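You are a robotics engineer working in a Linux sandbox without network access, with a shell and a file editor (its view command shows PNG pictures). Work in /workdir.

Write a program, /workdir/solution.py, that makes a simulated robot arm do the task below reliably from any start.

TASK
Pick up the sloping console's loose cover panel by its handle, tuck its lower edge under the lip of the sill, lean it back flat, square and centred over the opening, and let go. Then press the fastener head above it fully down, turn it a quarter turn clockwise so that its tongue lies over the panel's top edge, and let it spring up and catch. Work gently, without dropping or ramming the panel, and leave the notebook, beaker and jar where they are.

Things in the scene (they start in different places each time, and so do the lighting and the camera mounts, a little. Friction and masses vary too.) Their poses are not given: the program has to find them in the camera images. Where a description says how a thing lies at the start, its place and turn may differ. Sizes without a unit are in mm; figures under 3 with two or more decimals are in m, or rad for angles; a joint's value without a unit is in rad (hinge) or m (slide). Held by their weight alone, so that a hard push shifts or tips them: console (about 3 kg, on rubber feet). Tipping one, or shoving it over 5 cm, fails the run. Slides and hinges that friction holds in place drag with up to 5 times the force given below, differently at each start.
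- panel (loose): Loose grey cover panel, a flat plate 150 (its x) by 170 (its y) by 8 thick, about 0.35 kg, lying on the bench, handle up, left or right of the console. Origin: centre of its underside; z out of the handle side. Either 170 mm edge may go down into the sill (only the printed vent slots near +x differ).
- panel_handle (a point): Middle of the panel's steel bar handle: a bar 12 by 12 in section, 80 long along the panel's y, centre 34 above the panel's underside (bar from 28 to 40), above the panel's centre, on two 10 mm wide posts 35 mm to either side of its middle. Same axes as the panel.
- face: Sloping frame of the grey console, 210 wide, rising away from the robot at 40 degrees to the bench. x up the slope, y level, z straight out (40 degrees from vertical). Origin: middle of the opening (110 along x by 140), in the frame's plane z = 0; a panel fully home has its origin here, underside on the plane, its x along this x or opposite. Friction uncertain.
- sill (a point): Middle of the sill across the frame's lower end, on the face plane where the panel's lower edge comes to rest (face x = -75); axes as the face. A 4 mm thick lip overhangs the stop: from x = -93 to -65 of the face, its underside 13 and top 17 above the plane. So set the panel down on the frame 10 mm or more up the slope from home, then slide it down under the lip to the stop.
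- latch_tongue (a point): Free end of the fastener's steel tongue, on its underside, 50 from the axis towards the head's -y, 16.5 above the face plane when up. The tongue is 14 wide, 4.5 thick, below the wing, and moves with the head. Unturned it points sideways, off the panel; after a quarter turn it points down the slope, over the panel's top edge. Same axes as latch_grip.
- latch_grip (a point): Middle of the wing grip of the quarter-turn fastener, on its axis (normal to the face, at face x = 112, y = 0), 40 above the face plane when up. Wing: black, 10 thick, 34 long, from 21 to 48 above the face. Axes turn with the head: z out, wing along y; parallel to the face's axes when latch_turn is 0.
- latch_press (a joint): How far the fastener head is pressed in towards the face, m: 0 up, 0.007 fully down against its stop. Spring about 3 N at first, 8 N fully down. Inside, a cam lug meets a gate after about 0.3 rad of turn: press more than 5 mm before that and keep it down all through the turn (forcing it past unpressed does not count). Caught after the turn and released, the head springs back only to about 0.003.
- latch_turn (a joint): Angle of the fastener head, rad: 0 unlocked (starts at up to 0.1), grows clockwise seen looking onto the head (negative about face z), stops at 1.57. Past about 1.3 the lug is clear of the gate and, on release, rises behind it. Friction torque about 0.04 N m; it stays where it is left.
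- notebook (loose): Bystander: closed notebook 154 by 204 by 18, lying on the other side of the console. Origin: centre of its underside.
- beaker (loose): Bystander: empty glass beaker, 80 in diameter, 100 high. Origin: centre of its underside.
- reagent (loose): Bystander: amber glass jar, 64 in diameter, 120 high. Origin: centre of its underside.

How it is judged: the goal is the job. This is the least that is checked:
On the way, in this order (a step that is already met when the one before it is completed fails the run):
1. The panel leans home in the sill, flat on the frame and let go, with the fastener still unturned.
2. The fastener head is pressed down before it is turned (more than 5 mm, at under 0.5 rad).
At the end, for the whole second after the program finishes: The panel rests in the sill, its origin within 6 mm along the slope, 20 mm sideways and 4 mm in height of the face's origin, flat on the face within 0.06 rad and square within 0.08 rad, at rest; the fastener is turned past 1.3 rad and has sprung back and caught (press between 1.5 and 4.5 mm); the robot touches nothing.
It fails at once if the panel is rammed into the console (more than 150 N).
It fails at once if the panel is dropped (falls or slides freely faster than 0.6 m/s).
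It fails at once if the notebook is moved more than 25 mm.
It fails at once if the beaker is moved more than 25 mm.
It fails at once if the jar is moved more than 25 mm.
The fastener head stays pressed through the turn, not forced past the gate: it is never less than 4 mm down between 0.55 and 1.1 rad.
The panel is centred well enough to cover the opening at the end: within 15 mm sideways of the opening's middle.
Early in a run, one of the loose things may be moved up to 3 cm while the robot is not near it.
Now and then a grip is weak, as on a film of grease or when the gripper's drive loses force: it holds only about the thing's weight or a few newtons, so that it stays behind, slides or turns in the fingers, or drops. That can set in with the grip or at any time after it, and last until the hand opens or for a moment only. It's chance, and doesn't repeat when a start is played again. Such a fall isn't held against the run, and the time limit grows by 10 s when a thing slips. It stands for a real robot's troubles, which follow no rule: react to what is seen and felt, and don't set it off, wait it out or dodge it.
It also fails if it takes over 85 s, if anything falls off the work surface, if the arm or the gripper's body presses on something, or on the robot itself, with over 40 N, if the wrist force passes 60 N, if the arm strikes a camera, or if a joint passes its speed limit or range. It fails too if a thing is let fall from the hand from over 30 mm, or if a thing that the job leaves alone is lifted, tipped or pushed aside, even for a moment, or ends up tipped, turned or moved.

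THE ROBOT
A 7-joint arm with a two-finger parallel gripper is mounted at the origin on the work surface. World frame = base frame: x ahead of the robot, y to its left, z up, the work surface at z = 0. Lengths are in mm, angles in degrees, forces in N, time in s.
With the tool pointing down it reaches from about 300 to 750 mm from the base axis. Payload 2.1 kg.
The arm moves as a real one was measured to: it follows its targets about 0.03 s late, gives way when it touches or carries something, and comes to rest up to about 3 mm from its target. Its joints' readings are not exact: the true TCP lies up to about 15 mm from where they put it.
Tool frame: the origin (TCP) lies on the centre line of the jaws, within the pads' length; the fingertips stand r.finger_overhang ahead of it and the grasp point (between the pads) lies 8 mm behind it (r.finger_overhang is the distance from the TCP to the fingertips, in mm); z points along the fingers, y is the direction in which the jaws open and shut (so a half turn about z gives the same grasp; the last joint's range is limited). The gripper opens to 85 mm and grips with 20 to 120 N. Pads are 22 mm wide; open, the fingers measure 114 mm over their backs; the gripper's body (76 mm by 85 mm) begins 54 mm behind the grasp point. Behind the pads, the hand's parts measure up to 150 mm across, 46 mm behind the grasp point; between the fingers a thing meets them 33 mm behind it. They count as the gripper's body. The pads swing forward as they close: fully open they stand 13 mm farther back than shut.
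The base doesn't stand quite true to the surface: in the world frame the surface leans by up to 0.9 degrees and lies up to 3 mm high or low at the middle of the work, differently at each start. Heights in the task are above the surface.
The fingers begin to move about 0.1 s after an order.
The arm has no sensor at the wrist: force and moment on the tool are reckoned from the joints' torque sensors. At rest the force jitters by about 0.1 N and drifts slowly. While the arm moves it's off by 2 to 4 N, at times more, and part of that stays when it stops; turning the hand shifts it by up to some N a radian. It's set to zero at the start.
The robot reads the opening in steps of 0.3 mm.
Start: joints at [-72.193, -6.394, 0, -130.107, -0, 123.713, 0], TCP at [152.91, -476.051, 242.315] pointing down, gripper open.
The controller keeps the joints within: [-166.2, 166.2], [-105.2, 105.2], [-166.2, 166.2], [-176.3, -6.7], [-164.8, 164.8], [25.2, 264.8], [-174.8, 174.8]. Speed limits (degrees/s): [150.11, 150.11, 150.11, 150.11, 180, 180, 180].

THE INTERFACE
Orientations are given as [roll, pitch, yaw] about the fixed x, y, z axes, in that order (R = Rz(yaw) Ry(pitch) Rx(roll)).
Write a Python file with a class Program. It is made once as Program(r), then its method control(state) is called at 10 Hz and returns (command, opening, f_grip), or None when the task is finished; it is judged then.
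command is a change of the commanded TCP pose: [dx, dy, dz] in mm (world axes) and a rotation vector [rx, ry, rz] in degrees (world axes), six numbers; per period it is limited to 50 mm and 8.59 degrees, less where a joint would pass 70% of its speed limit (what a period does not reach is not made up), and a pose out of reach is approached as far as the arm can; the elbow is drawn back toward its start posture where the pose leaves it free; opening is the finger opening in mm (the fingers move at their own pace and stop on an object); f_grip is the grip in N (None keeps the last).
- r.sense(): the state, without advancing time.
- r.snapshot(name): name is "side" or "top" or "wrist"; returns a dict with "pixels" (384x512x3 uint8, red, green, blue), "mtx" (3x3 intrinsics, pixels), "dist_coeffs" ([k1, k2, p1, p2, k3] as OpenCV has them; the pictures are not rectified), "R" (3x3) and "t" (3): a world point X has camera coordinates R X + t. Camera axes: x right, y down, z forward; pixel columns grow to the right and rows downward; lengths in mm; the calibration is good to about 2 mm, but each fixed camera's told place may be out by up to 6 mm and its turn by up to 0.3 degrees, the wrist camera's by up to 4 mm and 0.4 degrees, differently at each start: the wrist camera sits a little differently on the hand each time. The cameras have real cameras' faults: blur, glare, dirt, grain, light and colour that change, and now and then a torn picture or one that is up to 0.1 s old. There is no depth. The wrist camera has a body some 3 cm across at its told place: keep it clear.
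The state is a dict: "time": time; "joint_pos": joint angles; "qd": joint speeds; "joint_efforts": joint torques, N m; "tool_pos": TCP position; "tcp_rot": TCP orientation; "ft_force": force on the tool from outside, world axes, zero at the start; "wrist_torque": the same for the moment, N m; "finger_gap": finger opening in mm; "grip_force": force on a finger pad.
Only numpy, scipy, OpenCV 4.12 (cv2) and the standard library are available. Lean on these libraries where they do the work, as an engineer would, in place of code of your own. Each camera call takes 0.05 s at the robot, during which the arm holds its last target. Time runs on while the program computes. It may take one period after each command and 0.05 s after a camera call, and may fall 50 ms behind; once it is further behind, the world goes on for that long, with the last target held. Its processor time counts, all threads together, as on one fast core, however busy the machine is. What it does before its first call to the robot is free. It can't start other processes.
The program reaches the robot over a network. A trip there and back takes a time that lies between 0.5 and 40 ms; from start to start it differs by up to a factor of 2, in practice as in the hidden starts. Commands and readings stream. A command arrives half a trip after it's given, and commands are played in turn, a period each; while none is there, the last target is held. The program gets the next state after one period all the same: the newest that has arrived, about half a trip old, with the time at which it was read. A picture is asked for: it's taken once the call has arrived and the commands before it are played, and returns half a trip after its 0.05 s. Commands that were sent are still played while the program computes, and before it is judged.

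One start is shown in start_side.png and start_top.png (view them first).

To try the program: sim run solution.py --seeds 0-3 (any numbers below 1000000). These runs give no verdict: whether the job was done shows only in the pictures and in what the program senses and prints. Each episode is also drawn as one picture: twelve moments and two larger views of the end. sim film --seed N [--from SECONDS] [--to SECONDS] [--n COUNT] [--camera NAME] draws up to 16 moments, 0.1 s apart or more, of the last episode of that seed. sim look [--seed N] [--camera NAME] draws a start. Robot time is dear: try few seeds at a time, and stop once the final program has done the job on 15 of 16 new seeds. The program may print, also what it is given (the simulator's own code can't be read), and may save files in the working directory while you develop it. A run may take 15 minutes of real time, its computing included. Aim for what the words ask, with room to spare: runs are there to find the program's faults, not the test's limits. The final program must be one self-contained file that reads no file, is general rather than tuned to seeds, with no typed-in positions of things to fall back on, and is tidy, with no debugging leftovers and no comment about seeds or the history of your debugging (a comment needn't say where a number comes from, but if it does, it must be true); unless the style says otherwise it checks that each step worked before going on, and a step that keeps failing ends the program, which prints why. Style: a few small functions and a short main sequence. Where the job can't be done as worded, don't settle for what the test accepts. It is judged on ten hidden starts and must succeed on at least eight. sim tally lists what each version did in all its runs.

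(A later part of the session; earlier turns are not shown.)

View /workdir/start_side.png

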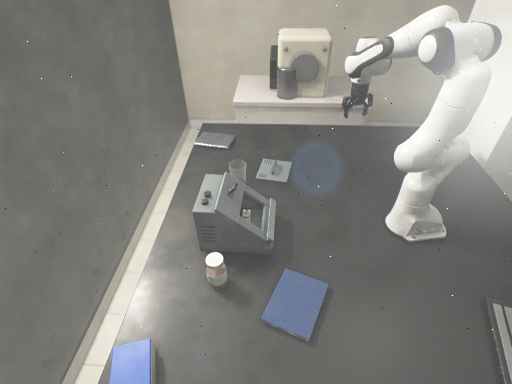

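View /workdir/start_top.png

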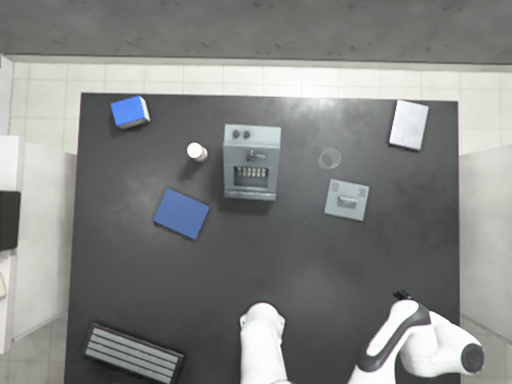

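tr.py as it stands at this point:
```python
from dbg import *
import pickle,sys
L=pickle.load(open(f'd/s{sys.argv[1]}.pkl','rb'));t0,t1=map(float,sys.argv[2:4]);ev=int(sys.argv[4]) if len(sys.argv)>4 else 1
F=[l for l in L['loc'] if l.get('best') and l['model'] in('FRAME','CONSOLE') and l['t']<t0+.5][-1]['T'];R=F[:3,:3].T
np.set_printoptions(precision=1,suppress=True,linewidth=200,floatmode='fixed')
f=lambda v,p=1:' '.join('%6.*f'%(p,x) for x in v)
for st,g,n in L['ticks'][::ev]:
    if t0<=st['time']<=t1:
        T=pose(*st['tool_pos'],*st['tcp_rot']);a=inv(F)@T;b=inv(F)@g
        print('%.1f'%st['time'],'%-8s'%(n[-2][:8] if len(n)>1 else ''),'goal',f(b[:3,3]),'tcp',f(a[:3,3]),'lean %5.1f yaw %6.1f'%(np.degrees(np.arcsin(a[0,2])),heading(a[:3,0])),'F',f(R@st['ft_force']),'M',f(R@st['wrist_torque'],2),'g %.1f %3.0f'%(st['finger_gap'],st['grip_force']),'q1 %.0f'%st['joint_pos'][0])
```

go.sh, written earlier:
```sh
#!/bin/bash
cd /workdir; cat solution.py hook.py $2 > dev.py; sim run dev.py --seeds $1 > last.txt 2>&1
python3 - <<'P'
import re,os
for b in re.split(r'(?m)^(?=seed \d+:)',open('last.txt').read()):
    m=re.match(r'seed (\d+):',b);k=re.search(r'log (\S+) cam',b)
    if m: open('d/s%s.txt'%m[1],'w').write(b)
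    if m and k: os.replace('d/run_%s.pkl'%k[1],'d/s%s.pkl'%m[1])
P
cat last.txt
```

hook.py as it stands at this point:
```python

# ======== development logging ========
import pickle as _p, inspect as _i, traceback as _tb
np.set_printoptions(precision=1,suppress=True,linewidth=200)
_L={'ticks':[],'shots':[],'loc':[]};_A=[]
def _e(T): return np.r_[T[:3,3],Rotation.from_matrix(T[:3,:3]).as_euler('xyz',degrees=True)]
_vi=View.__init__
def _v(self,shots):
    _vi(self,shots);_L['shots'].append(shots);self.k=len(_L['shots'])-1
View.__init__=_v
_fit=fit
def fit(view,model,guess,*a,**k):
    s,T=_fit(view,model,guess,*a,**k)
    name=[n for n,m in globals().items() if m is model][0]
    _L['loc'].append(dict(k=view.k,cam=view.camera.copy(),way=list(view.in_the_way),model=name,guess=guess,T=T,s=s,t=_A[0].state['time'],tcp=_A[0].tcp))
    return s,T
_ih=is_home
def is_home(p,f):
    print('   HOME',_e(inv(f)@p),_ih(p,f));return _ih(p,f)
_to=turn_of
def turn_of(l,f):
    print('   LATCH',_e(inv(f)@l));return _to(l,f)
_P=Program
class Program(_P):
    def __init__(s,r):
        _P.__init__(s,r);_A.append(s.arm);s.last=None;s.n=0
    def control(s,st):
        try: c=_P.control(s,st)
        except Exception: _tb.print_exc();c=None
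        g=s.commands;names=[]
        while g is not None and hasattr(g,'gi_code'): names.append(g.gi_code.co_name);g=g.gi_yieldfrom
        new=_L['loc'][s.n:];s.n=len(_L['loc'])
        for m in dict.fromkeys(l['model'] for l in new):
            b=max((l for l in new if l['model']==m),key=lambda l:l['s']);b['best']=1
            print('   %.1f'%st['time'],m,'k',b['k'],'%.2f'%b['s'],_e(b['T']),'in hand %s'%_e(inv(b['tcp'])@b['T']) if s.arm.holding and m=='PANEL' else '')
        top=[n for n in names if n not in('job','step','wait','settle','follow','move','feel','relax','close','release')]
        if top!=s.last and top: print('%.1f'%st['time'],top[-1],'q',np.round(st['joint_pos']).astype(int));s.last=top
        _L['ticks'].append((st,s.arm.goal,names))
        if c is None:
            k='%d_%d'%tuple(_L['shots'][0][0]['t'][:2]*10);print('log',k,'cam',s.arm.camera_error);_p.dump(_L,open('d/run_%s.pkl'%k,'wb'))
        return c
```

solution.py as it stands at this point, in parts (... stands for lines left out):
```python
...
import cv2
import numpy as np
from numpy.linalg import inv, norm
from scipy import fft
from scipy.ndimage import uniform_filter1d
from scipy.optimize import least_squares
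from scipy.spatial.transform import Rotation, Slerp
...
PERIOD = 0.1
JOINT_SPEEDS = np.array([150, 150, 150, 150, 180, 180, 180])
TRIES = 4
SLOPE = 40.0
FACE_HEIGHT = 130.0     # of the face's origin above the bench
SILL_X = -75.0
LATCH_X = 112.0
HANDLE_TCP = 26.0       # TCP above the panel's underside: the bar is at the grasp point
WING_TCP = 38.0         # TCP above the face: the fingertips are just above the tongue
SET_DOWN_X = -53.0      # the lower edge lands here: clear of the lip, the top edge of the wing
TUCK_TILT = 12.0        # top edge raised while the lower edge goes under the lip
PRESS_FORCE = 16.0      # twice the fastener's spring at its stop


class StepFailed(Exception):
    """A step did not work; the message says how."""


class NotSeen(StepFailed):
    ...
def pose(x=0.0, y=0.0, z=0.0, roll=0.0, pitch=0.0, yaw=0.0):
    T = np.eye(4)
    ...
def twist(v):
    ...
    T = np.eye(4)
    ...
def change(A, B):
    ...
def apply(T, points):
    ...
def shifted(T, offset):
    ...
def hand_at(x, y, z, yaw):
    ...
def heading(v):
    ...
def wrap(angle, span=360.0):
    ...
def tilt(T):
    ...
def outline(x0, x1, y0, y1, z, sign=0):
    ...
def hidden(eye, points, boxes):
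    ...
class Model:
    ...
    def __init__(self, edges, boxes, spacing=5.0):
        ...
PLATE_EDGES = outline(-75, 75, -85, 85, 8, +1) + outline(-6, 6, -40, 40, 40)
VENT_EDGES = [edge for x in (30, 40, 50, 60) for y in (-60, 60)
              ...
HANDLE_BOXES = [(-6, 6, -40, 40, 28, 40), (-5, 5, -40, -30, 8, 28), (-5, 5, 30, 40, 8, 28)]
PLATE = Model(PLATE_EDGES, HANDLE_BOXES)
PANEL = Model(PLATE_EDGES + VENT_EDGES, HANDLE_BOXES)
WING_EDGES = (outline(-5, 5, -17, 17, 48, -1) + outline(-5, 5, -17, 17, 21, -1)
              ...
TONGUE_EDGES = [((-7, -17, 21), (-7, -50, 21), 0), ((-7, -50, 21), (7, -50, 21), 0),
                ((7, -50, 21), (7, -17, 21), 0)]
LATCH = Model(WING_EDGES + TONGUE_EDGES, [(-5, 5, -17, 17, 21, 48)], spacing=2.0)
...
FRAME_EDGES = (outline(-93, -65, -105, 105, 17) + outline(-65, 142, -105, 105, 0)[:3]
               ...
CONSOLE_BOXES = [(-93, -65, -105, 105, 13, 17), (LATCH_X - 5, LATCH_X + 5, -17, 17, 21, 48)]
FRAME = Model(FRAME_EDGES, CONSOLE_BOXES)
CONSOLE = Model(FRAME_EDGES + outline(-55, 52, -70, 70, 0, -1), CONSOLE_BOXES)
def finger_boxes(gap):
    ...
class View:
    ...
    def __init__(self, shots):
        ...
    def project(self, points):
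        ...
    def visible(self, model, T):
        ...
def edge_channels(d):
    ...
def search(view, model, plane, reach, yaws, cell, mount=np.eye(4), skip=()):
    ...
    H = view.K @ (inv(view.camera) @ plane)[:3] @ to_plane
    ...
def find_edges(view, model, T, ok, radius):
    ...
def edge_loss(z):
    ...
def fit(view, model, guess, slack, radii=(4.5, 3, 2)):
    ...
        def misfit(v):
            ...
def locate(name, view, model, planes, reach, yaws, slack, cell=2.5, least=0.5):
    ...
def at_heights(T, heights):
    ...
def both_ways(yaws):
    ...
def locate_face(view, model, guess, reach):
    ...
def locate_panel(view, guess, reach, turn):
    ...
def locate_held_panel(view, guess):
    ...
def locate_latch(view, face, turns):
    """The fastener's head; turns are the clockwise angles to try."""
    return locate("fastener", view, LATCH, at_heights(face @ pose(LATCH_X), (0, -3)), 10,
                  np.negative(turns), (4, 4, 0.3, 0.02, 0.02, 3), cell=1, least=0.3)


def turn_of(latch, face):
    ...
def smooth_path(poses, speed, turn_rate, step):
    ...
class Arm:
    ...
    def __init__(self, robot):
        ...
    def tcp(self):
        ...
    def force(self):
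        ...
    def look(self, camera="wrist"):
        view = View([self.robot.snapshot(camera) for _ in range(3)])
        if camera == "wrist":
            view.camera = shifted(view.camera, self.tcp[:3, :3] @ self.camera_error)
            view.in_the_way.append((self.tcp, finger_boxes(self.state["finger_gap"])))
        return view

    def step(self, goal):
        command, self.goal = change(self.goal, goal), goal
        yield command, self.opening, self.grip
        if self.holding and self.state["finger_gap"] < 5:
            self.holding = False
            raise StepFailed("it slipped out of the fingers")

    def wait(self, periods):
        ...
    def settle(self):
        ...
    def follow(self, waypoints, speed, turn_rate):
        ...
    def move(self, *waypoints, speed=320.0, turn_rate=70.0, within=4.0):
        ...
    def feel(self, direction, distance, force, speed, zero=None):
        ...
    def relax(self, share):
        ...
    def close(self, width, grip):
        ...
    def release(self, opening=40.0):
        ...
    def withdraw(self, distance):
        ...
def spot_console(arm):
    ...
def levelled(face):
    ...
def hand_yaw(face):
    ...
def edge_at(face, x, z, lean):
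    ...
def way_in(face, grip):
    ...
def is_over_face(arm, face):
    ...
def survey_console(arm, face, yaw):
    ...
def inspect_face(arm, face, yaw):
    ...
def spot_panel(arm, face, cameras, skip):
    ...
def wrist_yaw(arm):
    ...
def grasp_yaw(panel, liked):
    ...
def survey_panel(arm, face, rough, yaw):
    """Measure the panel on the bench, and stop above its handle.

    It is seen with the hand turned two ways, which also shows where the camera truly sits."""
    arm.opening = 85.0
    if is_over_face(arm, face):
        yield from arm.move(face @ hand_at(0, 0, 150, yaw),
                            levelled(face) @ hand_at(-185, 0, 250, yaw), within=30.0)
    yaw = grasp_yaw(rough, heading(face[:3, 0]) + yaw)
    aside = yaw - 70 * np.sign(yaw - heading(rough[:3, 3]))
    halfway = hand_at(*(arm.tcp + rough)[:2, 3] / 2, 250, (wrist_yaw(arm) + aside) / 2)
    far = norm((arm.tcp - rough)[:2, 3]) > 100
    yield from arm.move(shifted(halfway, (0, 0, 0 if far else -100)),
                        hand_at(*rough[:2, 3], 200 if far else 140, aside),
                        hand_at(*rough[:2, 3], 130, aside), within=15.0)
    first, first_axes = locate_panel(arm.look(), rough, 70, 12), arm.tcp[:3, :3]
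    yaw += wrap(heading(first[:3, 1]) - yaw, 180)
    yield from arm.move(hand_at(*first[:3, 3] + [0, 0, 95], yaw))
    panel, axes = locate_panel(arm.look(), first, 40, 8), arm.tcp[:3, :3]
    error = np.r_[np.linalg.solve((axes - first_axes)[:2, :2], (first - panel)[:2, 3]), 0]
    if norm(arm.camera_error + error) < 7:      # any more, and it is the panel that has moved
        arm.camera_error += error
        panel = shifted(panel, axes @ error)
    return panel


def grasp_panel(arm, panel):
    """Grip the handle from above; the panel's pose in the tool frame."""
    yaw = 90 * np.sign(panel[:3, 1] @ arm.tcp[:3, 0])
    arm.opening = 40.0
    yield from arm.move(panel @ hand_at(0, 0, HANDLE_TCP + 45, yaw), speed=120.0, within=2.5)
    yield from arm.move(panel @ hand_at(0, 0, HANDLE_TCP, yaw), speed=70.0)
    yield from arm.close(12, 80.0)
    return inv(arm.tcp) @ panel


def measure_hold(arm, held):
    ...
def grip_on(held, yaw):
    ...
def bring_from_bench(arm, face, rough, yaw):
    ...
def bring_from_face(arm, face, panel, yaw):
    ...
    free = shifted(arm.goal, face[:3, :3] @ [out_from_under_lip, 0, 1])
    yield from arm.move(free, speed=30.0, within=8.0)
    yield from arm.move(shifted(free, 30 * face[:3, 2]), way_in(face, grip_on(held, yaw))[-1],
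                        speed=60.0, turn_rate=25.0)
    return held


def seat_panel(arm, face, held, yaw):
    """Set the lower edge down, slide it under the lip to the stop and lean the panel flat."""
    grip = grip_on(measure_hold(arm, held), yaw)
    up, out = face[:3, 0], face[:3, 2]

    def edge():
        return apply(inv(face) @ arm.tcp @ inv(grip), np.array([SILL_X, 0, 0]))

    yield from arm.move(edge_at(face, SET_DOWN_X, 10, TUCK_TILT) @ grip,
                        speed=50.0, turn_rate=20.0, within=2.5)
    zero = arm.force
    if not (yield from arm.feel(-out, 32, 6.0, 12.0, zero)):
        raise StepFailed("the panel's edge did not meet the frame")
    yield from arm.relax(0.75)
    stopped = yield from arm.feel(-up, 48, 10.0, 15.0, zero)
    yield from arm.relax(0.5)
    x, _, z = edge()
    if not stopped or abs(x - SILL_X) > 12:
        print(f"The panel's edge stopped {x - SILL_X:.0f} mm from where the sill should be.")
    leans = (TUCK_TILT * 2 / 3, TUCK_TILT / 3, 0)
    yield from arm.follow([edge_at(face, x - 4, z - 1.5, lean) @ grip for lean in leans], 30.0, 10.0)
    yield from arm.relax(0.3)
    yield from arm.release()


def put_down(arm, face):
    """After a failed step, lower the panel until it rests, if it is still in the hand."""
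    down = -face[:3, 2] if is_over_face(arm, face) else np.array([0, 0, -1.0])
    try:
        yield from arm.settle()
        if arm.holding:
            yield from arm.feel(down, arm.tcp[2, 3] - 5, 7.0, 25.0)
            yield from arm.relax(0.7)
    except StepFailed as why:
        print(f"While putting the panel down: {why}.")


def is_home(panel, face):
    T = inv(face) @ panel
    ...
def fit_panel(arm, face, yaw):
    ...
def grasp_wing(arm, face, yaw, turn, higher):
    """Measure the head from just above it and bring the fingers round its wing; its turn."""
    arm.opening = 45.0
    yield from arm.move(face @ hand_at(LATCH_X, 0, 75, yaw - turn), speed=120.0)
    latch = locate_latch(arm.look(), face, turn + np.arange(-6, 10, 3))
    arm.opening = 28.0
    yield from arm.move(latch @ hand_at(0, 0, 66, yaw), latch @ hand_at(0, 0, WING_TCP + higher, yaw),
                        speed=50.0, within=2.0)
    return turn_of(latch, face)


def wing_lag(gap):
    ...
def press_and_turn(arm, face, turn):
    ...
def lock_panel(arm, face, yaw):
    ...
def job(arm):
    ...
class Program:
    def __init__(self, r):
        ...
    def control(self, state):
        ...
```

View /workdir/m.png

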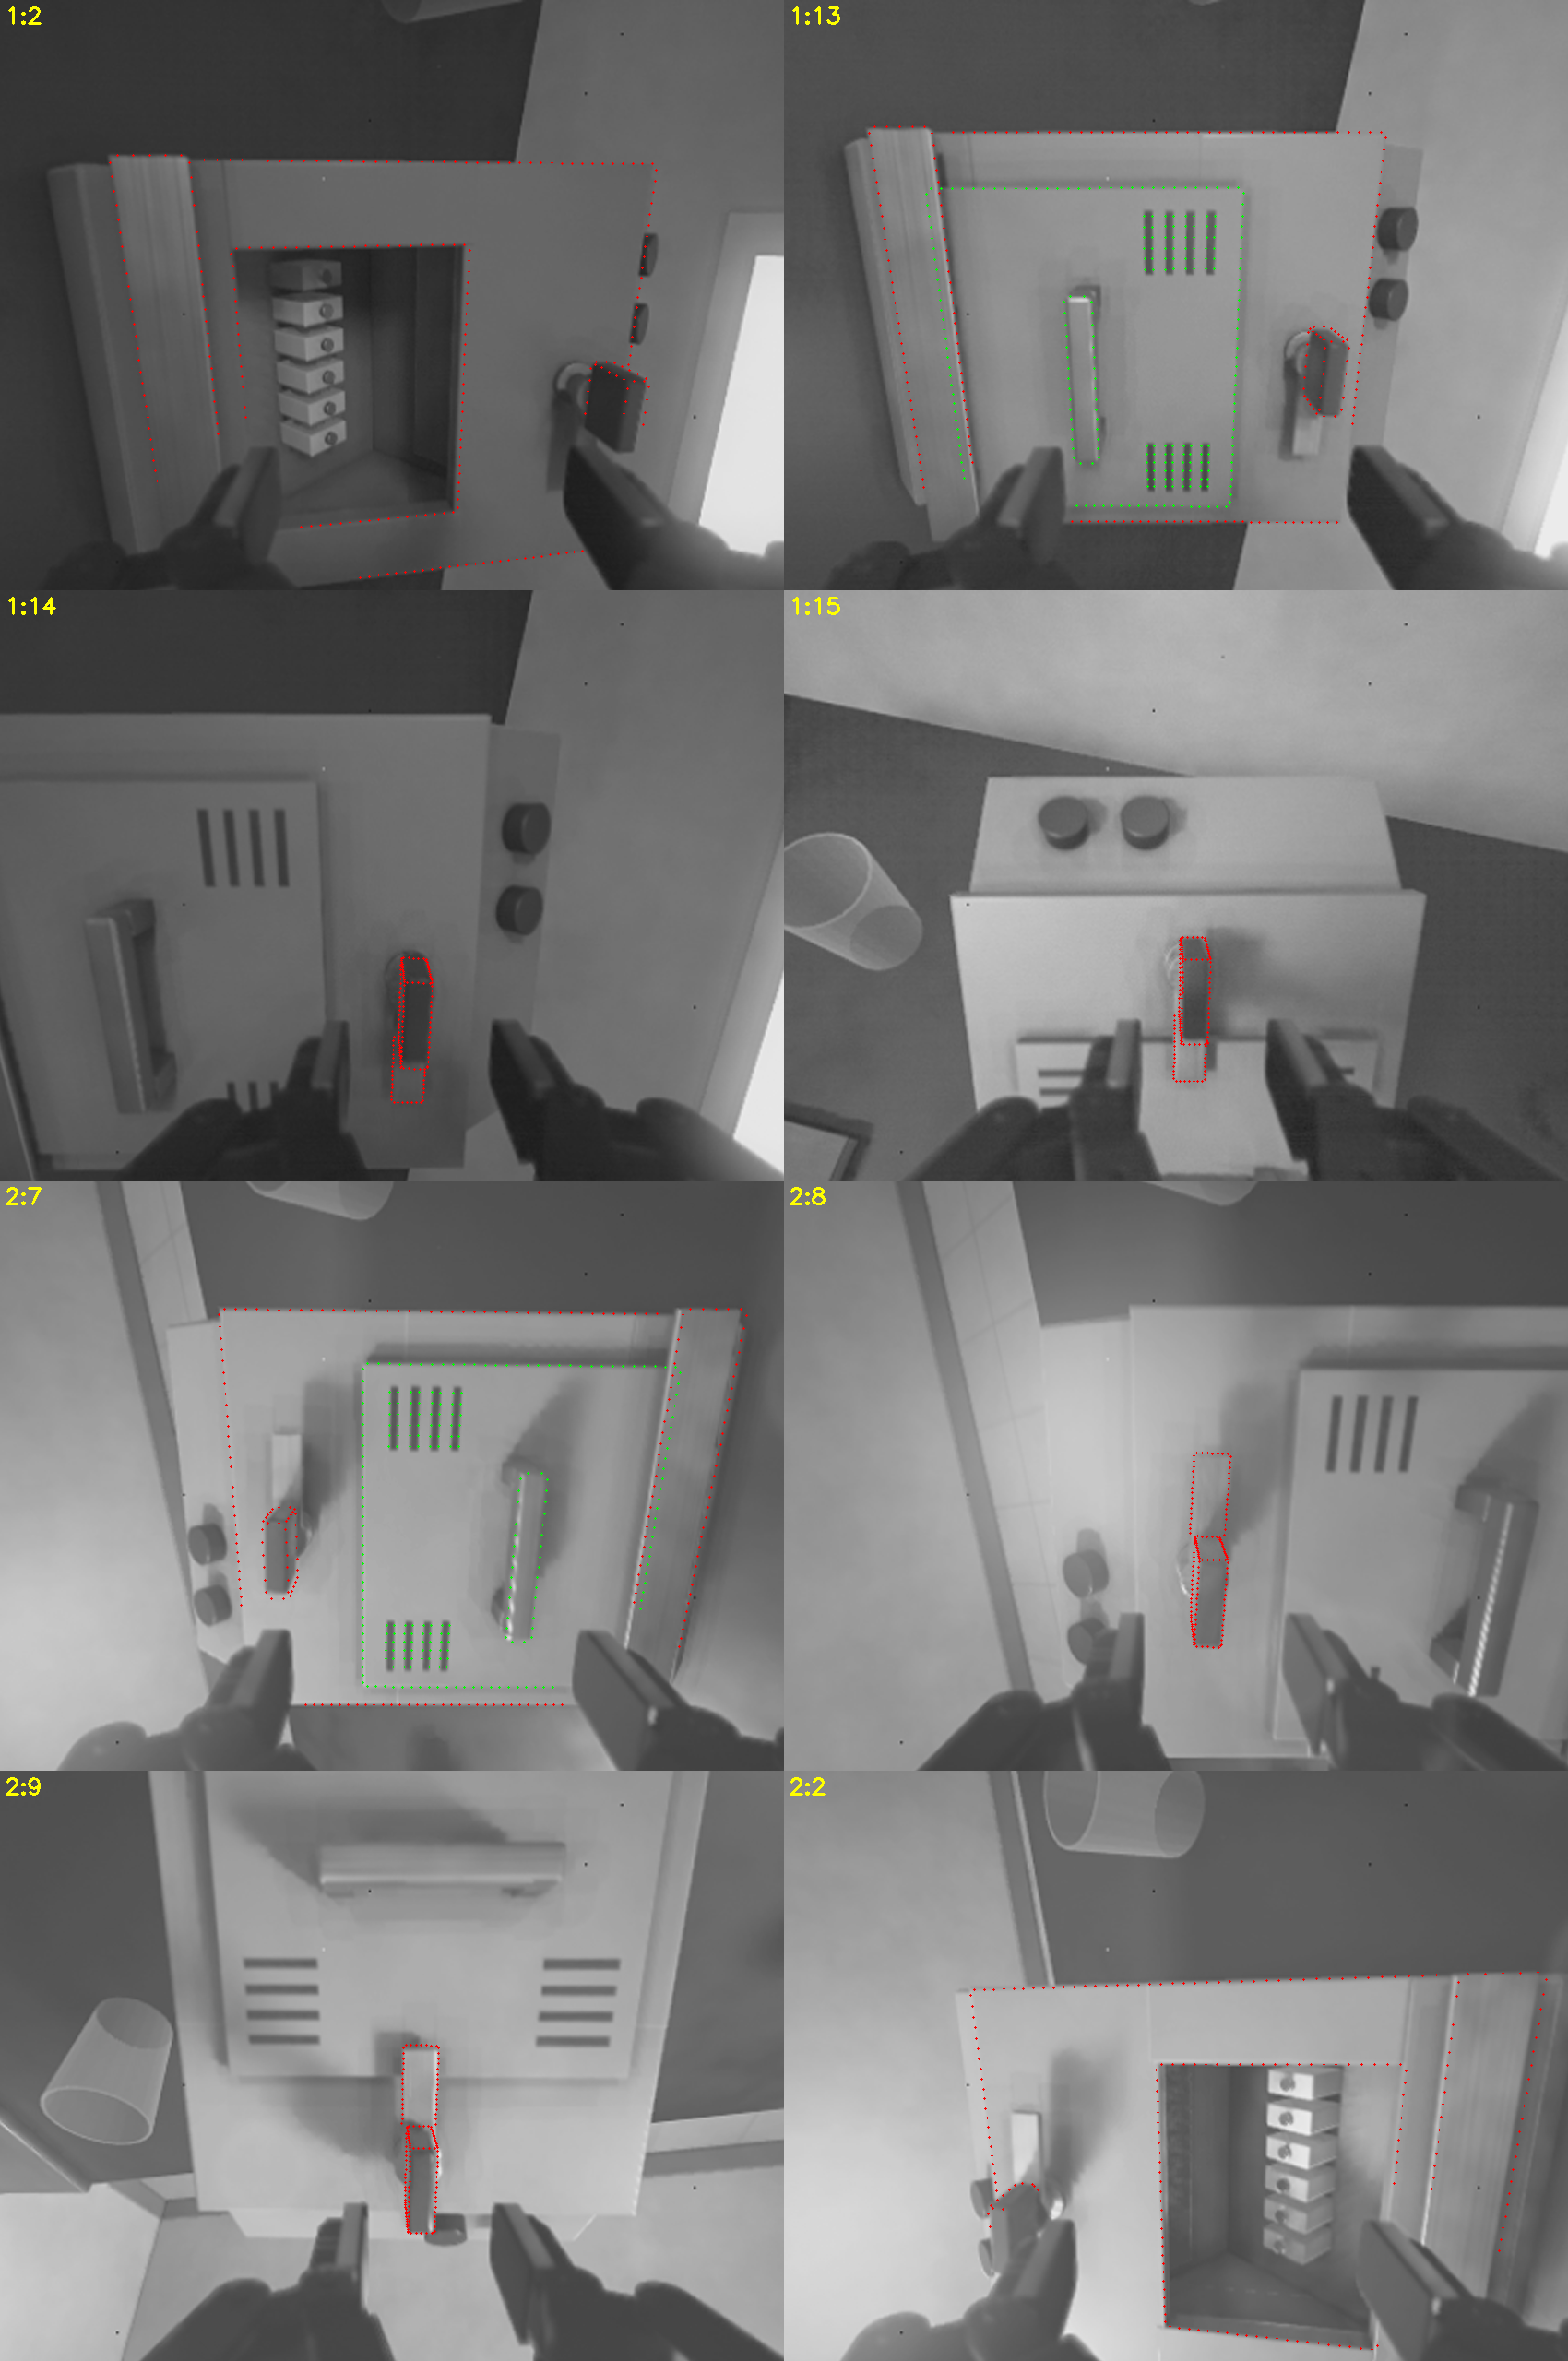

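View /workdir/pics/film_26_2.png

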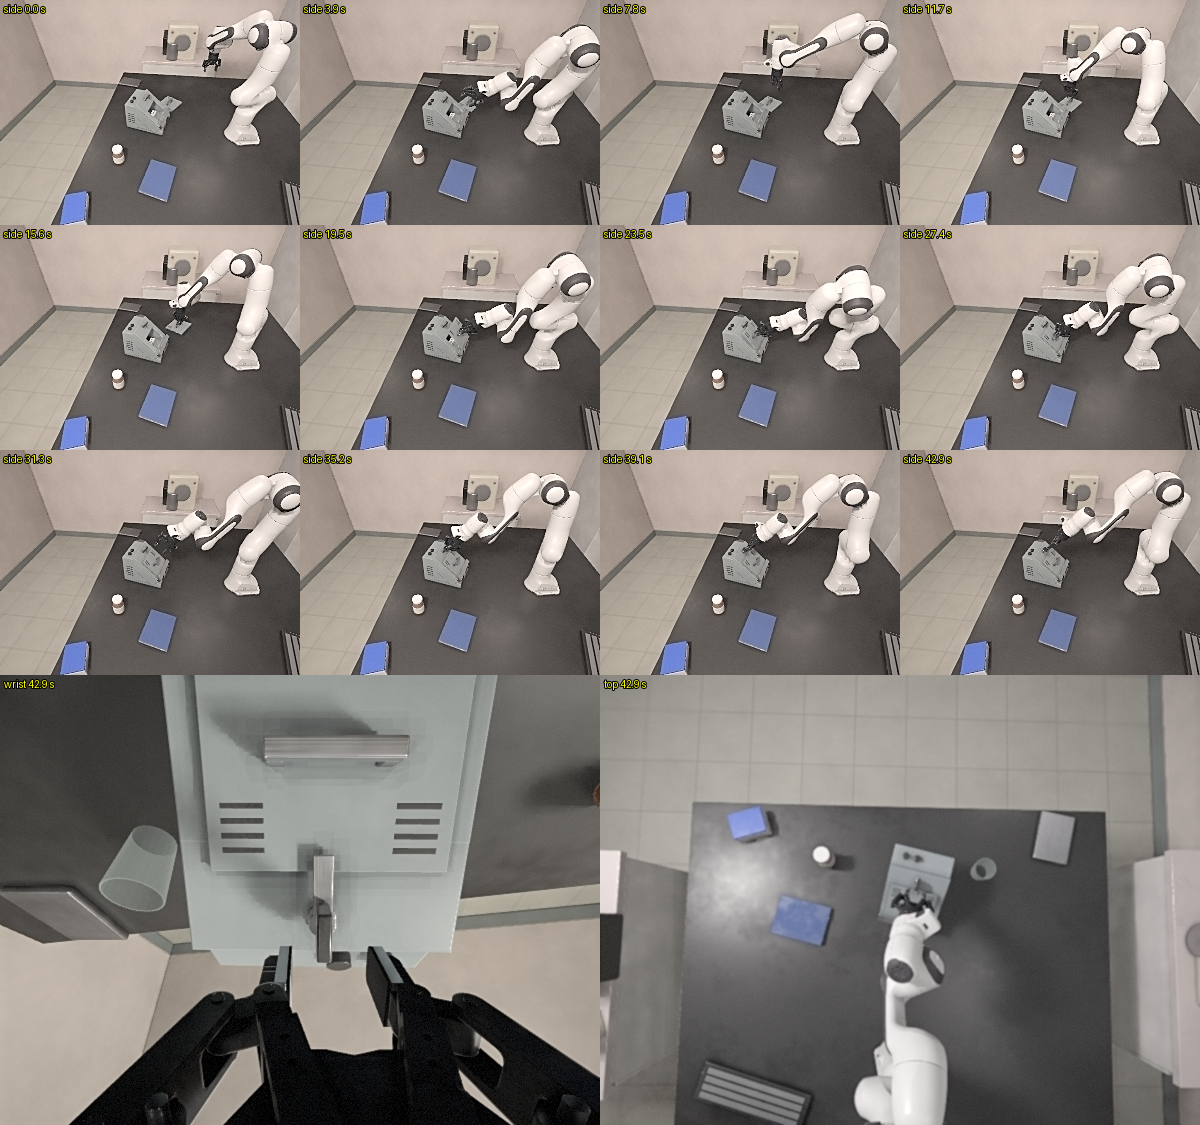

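```bash
cd /workdir; python3 tr.py 2 40 40.7; cat > ed.py <<'E'
s=open('solution.py').read()
def rep(a,b):
    global s
    assert s.count(a)==1,a
    s=s.replace(a,b)
def between(a,b,new):
    global s
    i=s.index(a);j=s.index(b,i);s=s[:i]+new+s[j:]
def save(): open('solution.py','w').write(s)
E
python3 - <<'E'
from ed import *
rep("TUCK_TILT = 12.0 ","TUCK_TILT = 10.0 ")
rep("PRESS_FORCE =","GRIP_FLEX = 0.35        # mm per N that the held panel's edge gives way\nPRESS_FORCE =")
rep("""            view.camera = shifted(view.camera, self.tcp[:3, :3] @ self.camera_error)
""","")
rep("""    def step(self, goal):""","""    def aimed(self, target):
        \"\"\"The pose that truly brings the fingers to a target that the wrist camera saw.\"\"\"
        return target @ pose(*self.camera_error)

    def step(self, goal):""")
between("    error = np.r_[np.linalg.solve","def grasp_panel","""    error = np.r_[np.linalg.solve((axes - first_axes)[:2, :2], (first - panel)[:2, 3]), 0]
    if norm(error) < 7:     # any more, and it is the panel that has moved
        arm.camera_error = error
    return panel


""")
rep("""    yield from arm.move(panel @ hand_at(0, 0, HANDLE_TCP + 45, yaw), speed=120.0, within=2.5)
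    yield from arm.move(panel @ hand_at(0, 0, HANDLE_TCP, yaw), speed=70.0)
""","""    on_handle = arm.aimed(panel @ hand_at(0, 0, HANDLE_TCP, yaw))
    yield from arm.move(on_handle @ pose(z=-45), speed=120.0, within=2.5)
    yield from arm.move(on_handle, speed=70.0)
""")
rep("""    yield from arm.move(latch @ hand_at(0, 0, 66, yaw), latch @ hand_at(0, 0, WING_TCP + higher, yaw),
                        speed=50.0, within=2.0)
""","""    on_wing = arm.aimed(latch @ hand_at(0, 0, WING_TCP + higher, yaw))
    yield from arm.move(on_wing @ pose(z=-30), on_wing, speed=50.0, within=2.0)
""")
rep("at_heights(face @ pose(LATCH_X), (0, -3)), 10,\n                  np.negative(turns), ","[face @ pose(LATCH_X)], 10, np.negative(turns),\n                  ")
between("def seat_panel","def put_down",'''def lower_edge(arm, face, grip):
    """Where the held panel's lower edge is, in the face's axes."""
    return apply(inv(face) @ arm.tcp @ inv(grip), np.array([SILL_X, 0, 0]))


def touch_frame(arm, face, grip):
    """Lower the panel's edge onto the frame; the height at which it just touches."""
    yield from arm.move(edge_at(face, SET_DOWN_X, 10, TUCK_TILT) @ grip,
                        speed=50.0, turn_rate=20.0, within=2.5)
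    zero, out = arm.force, face[:3, 2]
    if not (yield from arm.feel(-out, 32, 5.5, 12.0)):
        raise StepFailed("its edge did not meet the frame")
    yield from arm.wait(3)
    return lower_edge(arm, face, grip)[2] + GRIP_FLEX * (arm.force - zero) @ out


def tuck_edge(arm, face, grip, floor):
    """Slide the edge under the lip to the sill, just off the frame so as not to catch on the
    opening's rim; where along the slope it stops."""
    for clearance in (1.5, 3.0, 0.0):
        start = edge_at(face, SET_DOWN_X, floor + clearance, TUCK_TILT) @ grip
        yield from arm.move(start, speed=40.0, within=2.0)
        stopped = yield from arm.feel(-face[:3, 0], 48, 10.0, 15.0)
        yield from arm.relax(0.5)
        x = lower_edge(arm, face, grip)[0]
        if stopped and x < SILL_X + 6:
            return x
        print(f"The panel's edge stopped {x - SILL_X:.0f} mm before the sill.")
    raise StepFailed("its edge does not go in to the sill")


def seat_panel(arm, face, held, yaw):
    """Tuck the lower edge under the lip, lean the panel back flat against the sill, let go."""
    grip = grip_on(measure_hold(arm, held), yaw)
    floor = yield from touch_frame(arm, face, grip)
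    sill = yield from tuck_edge(arm, face, grip, floor)
    leaning = [edge_at(face, sill - 3, floor - 1.5, lean) @ grip for lean in (TUCK_TILT / 2, 0)]
    yield from arm.follow(leaning, 30.0, 10.0)
    yield from arm.relax(0.3)
    yield from arm.release()


''')
save()
h=open('hook.py').read()
h=h.replace("_P=Program","""def _wr(n):
    f=globals()[n]
    def g(*a):
        r=yield from f(*a);print('   ',n,'->%.1f'%r);return r
    globals()[n]=g
_wr('touch_frame');_wr('tuck_edge')
_P=Program""").replace("'release')","'release','g')")
open('hook.py','w').write(h)
E
./go.sh 2-5
```

```text
40.0 wait     goal  109.9   -1.1   26.4 tcp  110.1   -0.8   27.6 lean  -0.1 yaw    0.1 F   -3.3   -0.8    8.2 M   0.00   1.49   0.04 g 8.7  61 q1 1
40.1 wait     goal  109.9   -1.1   26.4 tcp  110.1   -0.8   27.6 lean  -0.1 yaw    0.1 F   -3.3   -0.7    8.1 M   0.01   1.48   0.04 g 8.7  61 q1 1
40.2 wait     goal  109.9   -1.1   26.4 tcp  110.2   -3.1   27.3 lean  -0.1 yaw   -0.1 F   -0.2   -4.4    6.7 M  -1.49   0.97  -0.01 g 19.6   3 q1 1
40.3 wait     goal  109.9   -1.1   26.4 tcp  110.5   -6.0   27.0 lean  -0.2 yaw   -0.1 F   -1.0    0.4   -0.6 M  -0.23   0.87  -0.12 g 34.4   0 q1 1
40.4 follow   goal  109.9   -1.1   28.5 tcp  110.0   -0.8   27.3 lean  -0.1 yaw    0.1 F   -0.1    0.3    1.3 M   0.04   0.92  -0.02 g 40.0   0 q1 1
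40.5 follow   goal  109.9   -1.1   34.1 tcp  109.9   -0.1   27.2 lean  -0.2 yaw   -0.0 F   -2.3    0.3    0.9 M  -0.04   0.84  -0.18 g 40.0   0 q1 1
40.6 follow   goal  110.0   -1.1   43.5 tcp  111.0   -0.6   28.8 lean  -0.1 yaw   -0.0 F   -1.8    0.4    1.5 M  -0.17   0.84  -0.16 g 40.0   0 q1 1
seed 2: ran (44.43 s, 0.68 s of it while the program computed)
  peaks (forces smoothed over 0.04 s; joint_speed as a share of its limit): {'wrist_N': 23.21, 'joint_speed': 0.75}
  printed:
    0.0 survey_console q [ -72   -6    0 -130    0  124    0]
       4.6 CONSOLE k 2 0.68 [573.  -28.7 125.7  -1.7 -40.1 -12.1] 
    4.6 survey_panel q [ -78  -13   79 -164    6  209  -76]
       9.2 PANEL k 3 0.94 [ 471.5 -316.4    2.6    0.2   -0.5  -32.4] 
       11.2 PANEL k 4 0.90 [ 468.8 -313.3    2.     0.3   -0.8  -32.4] 
    11.2 grasp_panel q [ -38   17    4 -123   -2  140  -90]
    14.1 bring_from_bench q [ -36   25    2 -125   -1  150  -92]
       15.1 PANEL k 5 0.94 [ 469.5 -313.2   18.4    0.2   -0.4  -32.5] in hand [  3.7  -0.6  26.9 179.8  -0.4  90.1]
       20.6 PANEL k 6 0.79 [558.6 -23.9 175.2  -2.6 -50.4 -11.1] in hand [  4.1  -1.   27.  179.7   0.1  89.8]
    20.6 touch_frame q [ -91  -21   93 -162   -3  211  -63]
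        touch_frame ->2.8
    23.3 tuck_edge q [-107  -31  104 -157  -17  216  -47]
        tuck_edge ->-77.6
    27.4 seat_panel q [-105  -36  103 -160  -17  221  -42]
    29.9 withdraw q [-108  -21  103 -154  -27  202  -45]
    31.3 inspect_face q [ -54  -18   51 -162  -25  192  -51]
       HOME [ 0.2 -0.3 -2.   0.5  0.2 -0. ] True
       32.3 FRAME k 7 0.60 [571.2 -27.5 132.4  -0.4 -40.6 -12.9] 
       32.3 PANEL k 7 0.95 [572.6 -28.1 130.9   0.1 -40.4 -12.9] 
    32.3 grasp_wing q [ -35  -17   32 -156  -22  180  -56]
       33.8 LATCH k 8 0.52 [652.7 -50.7 204.9   1.3 -40.6 -15.4] 
       LATCH [111.4  -4.5  -0.   -0.   -0.   -1.9]
    35.6 press_and_turn q [ -37    4   27 -135  -63  176  -24]
    40.7 lock_panel q [  -2    5   -8 -134  -62  179   64]
    41.4 withdraw q [  -2    5   -8 -134  -61  178   64]
       LATCH [112.5  -4.4   0.   -0.    0.  -90.2]
    Done: the panel is home and the fastener is locked.
       42.9 LATCH k 9 0.66 [ 653.5  -50.8  205.6   40.6   -0.1 -103.3] 
    log -31_6007 cam [-3.3  1.1  0. ]
seed 3: ran (49.24 s, 0.53 s of it while the program computed)
  peaks (forces smoothed over 0.04 s; joint_speed as a share of its limit): {'wrist_N': 20.72, 'joint_speed': 0.76}
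  printed:
    0.0 survey_console q [ -72   -6    0 -130    0  124    0]
       5.2 CONSOLE k 2 0.58 [546.4 -10.  129.6   0.2 -40.3   2.9] 
    5.2 survey_panel q [  75  -19  -73 -167   20  214   58]
       11.1 PANEL k 3 0.97 [ 436.2 -356.5    2.7   -0.    -1.1  -23.1] 
       13.2 PANEL k 4 0.93 [ 435.9 -355.3    2.3   -0.3   -1.   -23.2] 
    13.2 grasp_panel q [ -29   17  -10 -124    5  140   70]
    16.1 bring_from_bench q [ -36   24   -3 -126    3  151   72]
       17.1 PANEL k 5 0.93 [ 437.6 -355.3   19.5    0.    -1.5  -23.2] in hand [  -0.8   -0.1   27.  -179.6    0.4  -90. ]
       22.2 PANEL k 6 0.81 [530.8 -11.2 179.8   0.  -50.2   3. ] in hand [  -0.9    0.5   27.1 -179.8    0.2  -90.1]
    22.2 touch_frame q [  41   -4  -47 -167   -9  214   89]
        touch_frame ->-0.4
    25.1 tuck_edge q [  16    8  -23 -162  -15  220   98]
        tuck_edge ->-73.8
    28.9 seat_panel q [   4    9  -11 -165  -12  225   94]
    31.4 withdraw q [  -3    4   -4 -160  -16  204   97]
    32.6 inspect_face q [  -1  -14  -11 -167  -32  194  108]
       HOME [-0.3 -1.2  1.8  0.6 -0.4  0.1] True
       33.9 FRAME k 7 0.67 [548.5 -10.2 131.   -0.  -40.9   3.1] 
       33.9 PANEL k 7 0.93 [547.1 -11.5 132.2   0.6 -41.2   3.2] 
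    33.9 lock_panel q [  15  -21  -23 -161  -26  182  103]
    37.5 grasp_wing q [  33  -20  -40 -150  -38  174  -67]
       38.7 LATCH k 8 0.48 [631.4  -5.5 202.8   1.9 -40.8   0.2] 
       LATCH [109.8   0.2  -0.1   0.   -0.   -2.2]
    40.4 press_and_turn q [  84   -4  -84 -146    9  187 -101]
    45.1 lock_panel q [ 113   -4 -111 -145   19  188  -22]
    45.8 withdraw q [ 110   -4 -109 -145   14  187  -17]
       LATCH [112.2  -1.   -0.1   0.    0.  -89.1]
    Done: the panel is home and the fastener is locked.
       47.7 LATCH k 9 0.54 [633.3  -6.7 204.4  40.9  -0.6 -86.2] 
    log 208_5750 cam [-0.1 -1.   0. ]
seed 4: ran (46.86 s, 0.48 s of it while the program computed)
  peaks (forces smoothed over 0.04 s; joint_speed as a share of its limit): {'wrist_N': 19.38, 'joint_speed': 0.77}
  printed:
    0.0 survey_console q [ -72   -6    0 -130    0  124    0]
       5.9 CONSOLE k 2 0.64 [619.4   6.8 129.3  -0.6 -40.3 -11.6] 
    5.9 survey_panel q [ -92  -26   93 -155  -15  206  -49]
       10.5 PANEL k 3 0.91 [ 515.9 -277.1    8.8   -1.    -0.8  -16.9] 
       12.5 PANEL k 4 0.94 [ 516.5 -277.1    8.3   -0.4   -0.3  -16.9] 
    12.5 grasp_panel q [ -33   19    5 -119   -2  138  -99]
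    15.4 bring_from_bench q [ -29   27    1 -120   -2  147 -100]
       16.4 PANEL k 5 0.85 [ 516.8 -276.6   21.8   -0.5    0.   -16.7] in hand [   0.4    0.4   30.  -180.    -0.4   89.8]
       21.9 PANEL k 6 0.78 [604.1  10.9 177.6  -1.2 -50.8 -10.8] in hand [   0.6   -0.3   30.3 -180.     0.3   89.5]
    21.9 touch_frame q [ -96  -29   97 -154  -17  207  -44]
        touch_frame ->-1.4
    25.1 tuck_edge q [-109  -35  107 -148  -22  211  -37]
        tuck_edge ->-76.3
    29.1 seat_panel q [-105  -38  106 -152  -20  215  -35]
    31.7 withdraw q [-117  -23  114 -145  -32  196  -37]
    33.1 inspect_face q [ -71  -16   71 -153  -26  188  -45]
       HOME [-0.3  0.2 -0.6 -0.8 -0.4  0.1] True
       34.1 FRAME k 7 0.80 [621.4   5.2 132.5  -0.  -40.6 -12.1] 
       34.1 PANEL k 7 0.89 [621.6   5.3 131.8  -0.9 -41.  -12. ] 
    34.1 grasp_wing q [ -51  -12   51 -147  -22  179  -53]
       36.3 LATCH k 8 0.66 [703.7 -12.7 204.5   4.2 -40.4 -18.6] 
       LATCH [110.8  -0.2  -0.1   0.    0.   -4.9]
    38.2 press_and_turn q [ -22   11   18 -125  -62  172  -20]
    43.2 lock_panel q [  19   12  -23 -127  -43  178   51]
    43.9 withdraw q [  19   12  -24 -127  -42  178   51]
       LATCH [111.6   1.2  -0.1   0.   -0.  -89.2]
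    Done: the panel is home and the fastener is locked.
       45.3 LATCH k 9 0.69 [ 704.6  -11.4  205.    40.6   -0.5 -101.5] 
    log 218_6017 cam [ 0.3 -0.4  0. ]
seed 5: ran (49.06 s, 0.88 s of it while the program computed)
  peaks (forces smoothed over 0.04 s; joint_speed as a share of its limit): {'wrist_N': 23.4, 'joint_speed': 0.79}
  printed:
    0.0 survey_console q [ -72   -6    0 -130    0  124    0]
       6.5 CONSOLE k 2 0.72 [633.5   0.3 125.6   0.7 -40.1  -6.6] 
    6.5 survey_panel q [-106  -18  104 -153  -17  209  -59]
       12.7 PANEL k 3 0.92 [515.5 376.1  10.    1.2  -0.5 -36.2] 
       14.9 PANEL k 4 0.91 [515.3 372.6   9.1   1.9  -0.1 -36.1] 
    14.9 grasp_panel q [  26   27   11 -107   -7  133  -13]
    17.8 bring_from_bench q [  32   33    3 -109   -2  144  -17]
       18.8 PANEL k 5 0.93 [515.5 372.   25.2   1.4   0.5 -36.3] in hand [ -3.1  -0.5  27.4 179.5  -0.6  90.2]
       24.5 PANEL k 6 0.82 [618.    3.4 174.2   0.7 -49.7  -6.7] in hand [ -1.2  -1.2  27.  179.4  -0.8  90.2]
    24.5 touch_frame q [-113  -23  109 -151  -23  213  -51]
        touch_frame ->0.1
    27.5 tuck_edge q [-120  -36  113 -144  -31  219  -37]
        tuck_edge ->-76.8
    31.2 seat_panel q [-117  -39  111 -148  -28  223  -36]
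    33.7 withdraw q [-130  -25  120 -139  -49  204  -29]
    35.0 inspect_face q [ -90  -11   83 -151  -40  195  -45]
       HOME [-0.7 -1.3 -0.6 -0.2 -0.5  0.1] True
       36.3 FRAME k 7 0.77 [635.9  -0.5 130.5   1.3 -40.5  -6.8] 
       36.3 PANEL k 7 0.94 [635.6  -1.8 129.6   1.  -41.   -6.7] 
    36.3 grasp_wing q [ -33   -5   30 -146  -28  182  -58]
       38.4 LATCH k 8 0.79 [720.1 -10.2 202.7   2.4 -40.4  -8.5] 
       LATCH [111.3   0.3  -0.1   0.    0.   -1.3]
    40.1 press_and_turn q [  -6   12    2 -126  -35  179  -52]
    45.3 lock_panel q [  21   14  -20 -128    9  182    0]
    46.0 withdraw q [  21   14  -20 -128    6  181    3]
       LATCH [110.4   3.7  -0.1   0.    0.  -89.8]
    Done: the panel is home and the fastener is locked.
       47.6 LATCH k 9 0.66 [719.7  -6.8 202.2  40.5   0.9 -95.9] 
    log 181_5847 cam [2.7 1.1 0. ]
seed 2 drawn, picture: /workdir/pics/film_30_2.png
seed 3 drawn, picture: /workdir/pics/film_30_3.png
seed 4 drawn, picture: /workdir/pics/film_30_4.png
seed 5 drawn, picture: /workdir/pics/film_30_5.png
4 run
```

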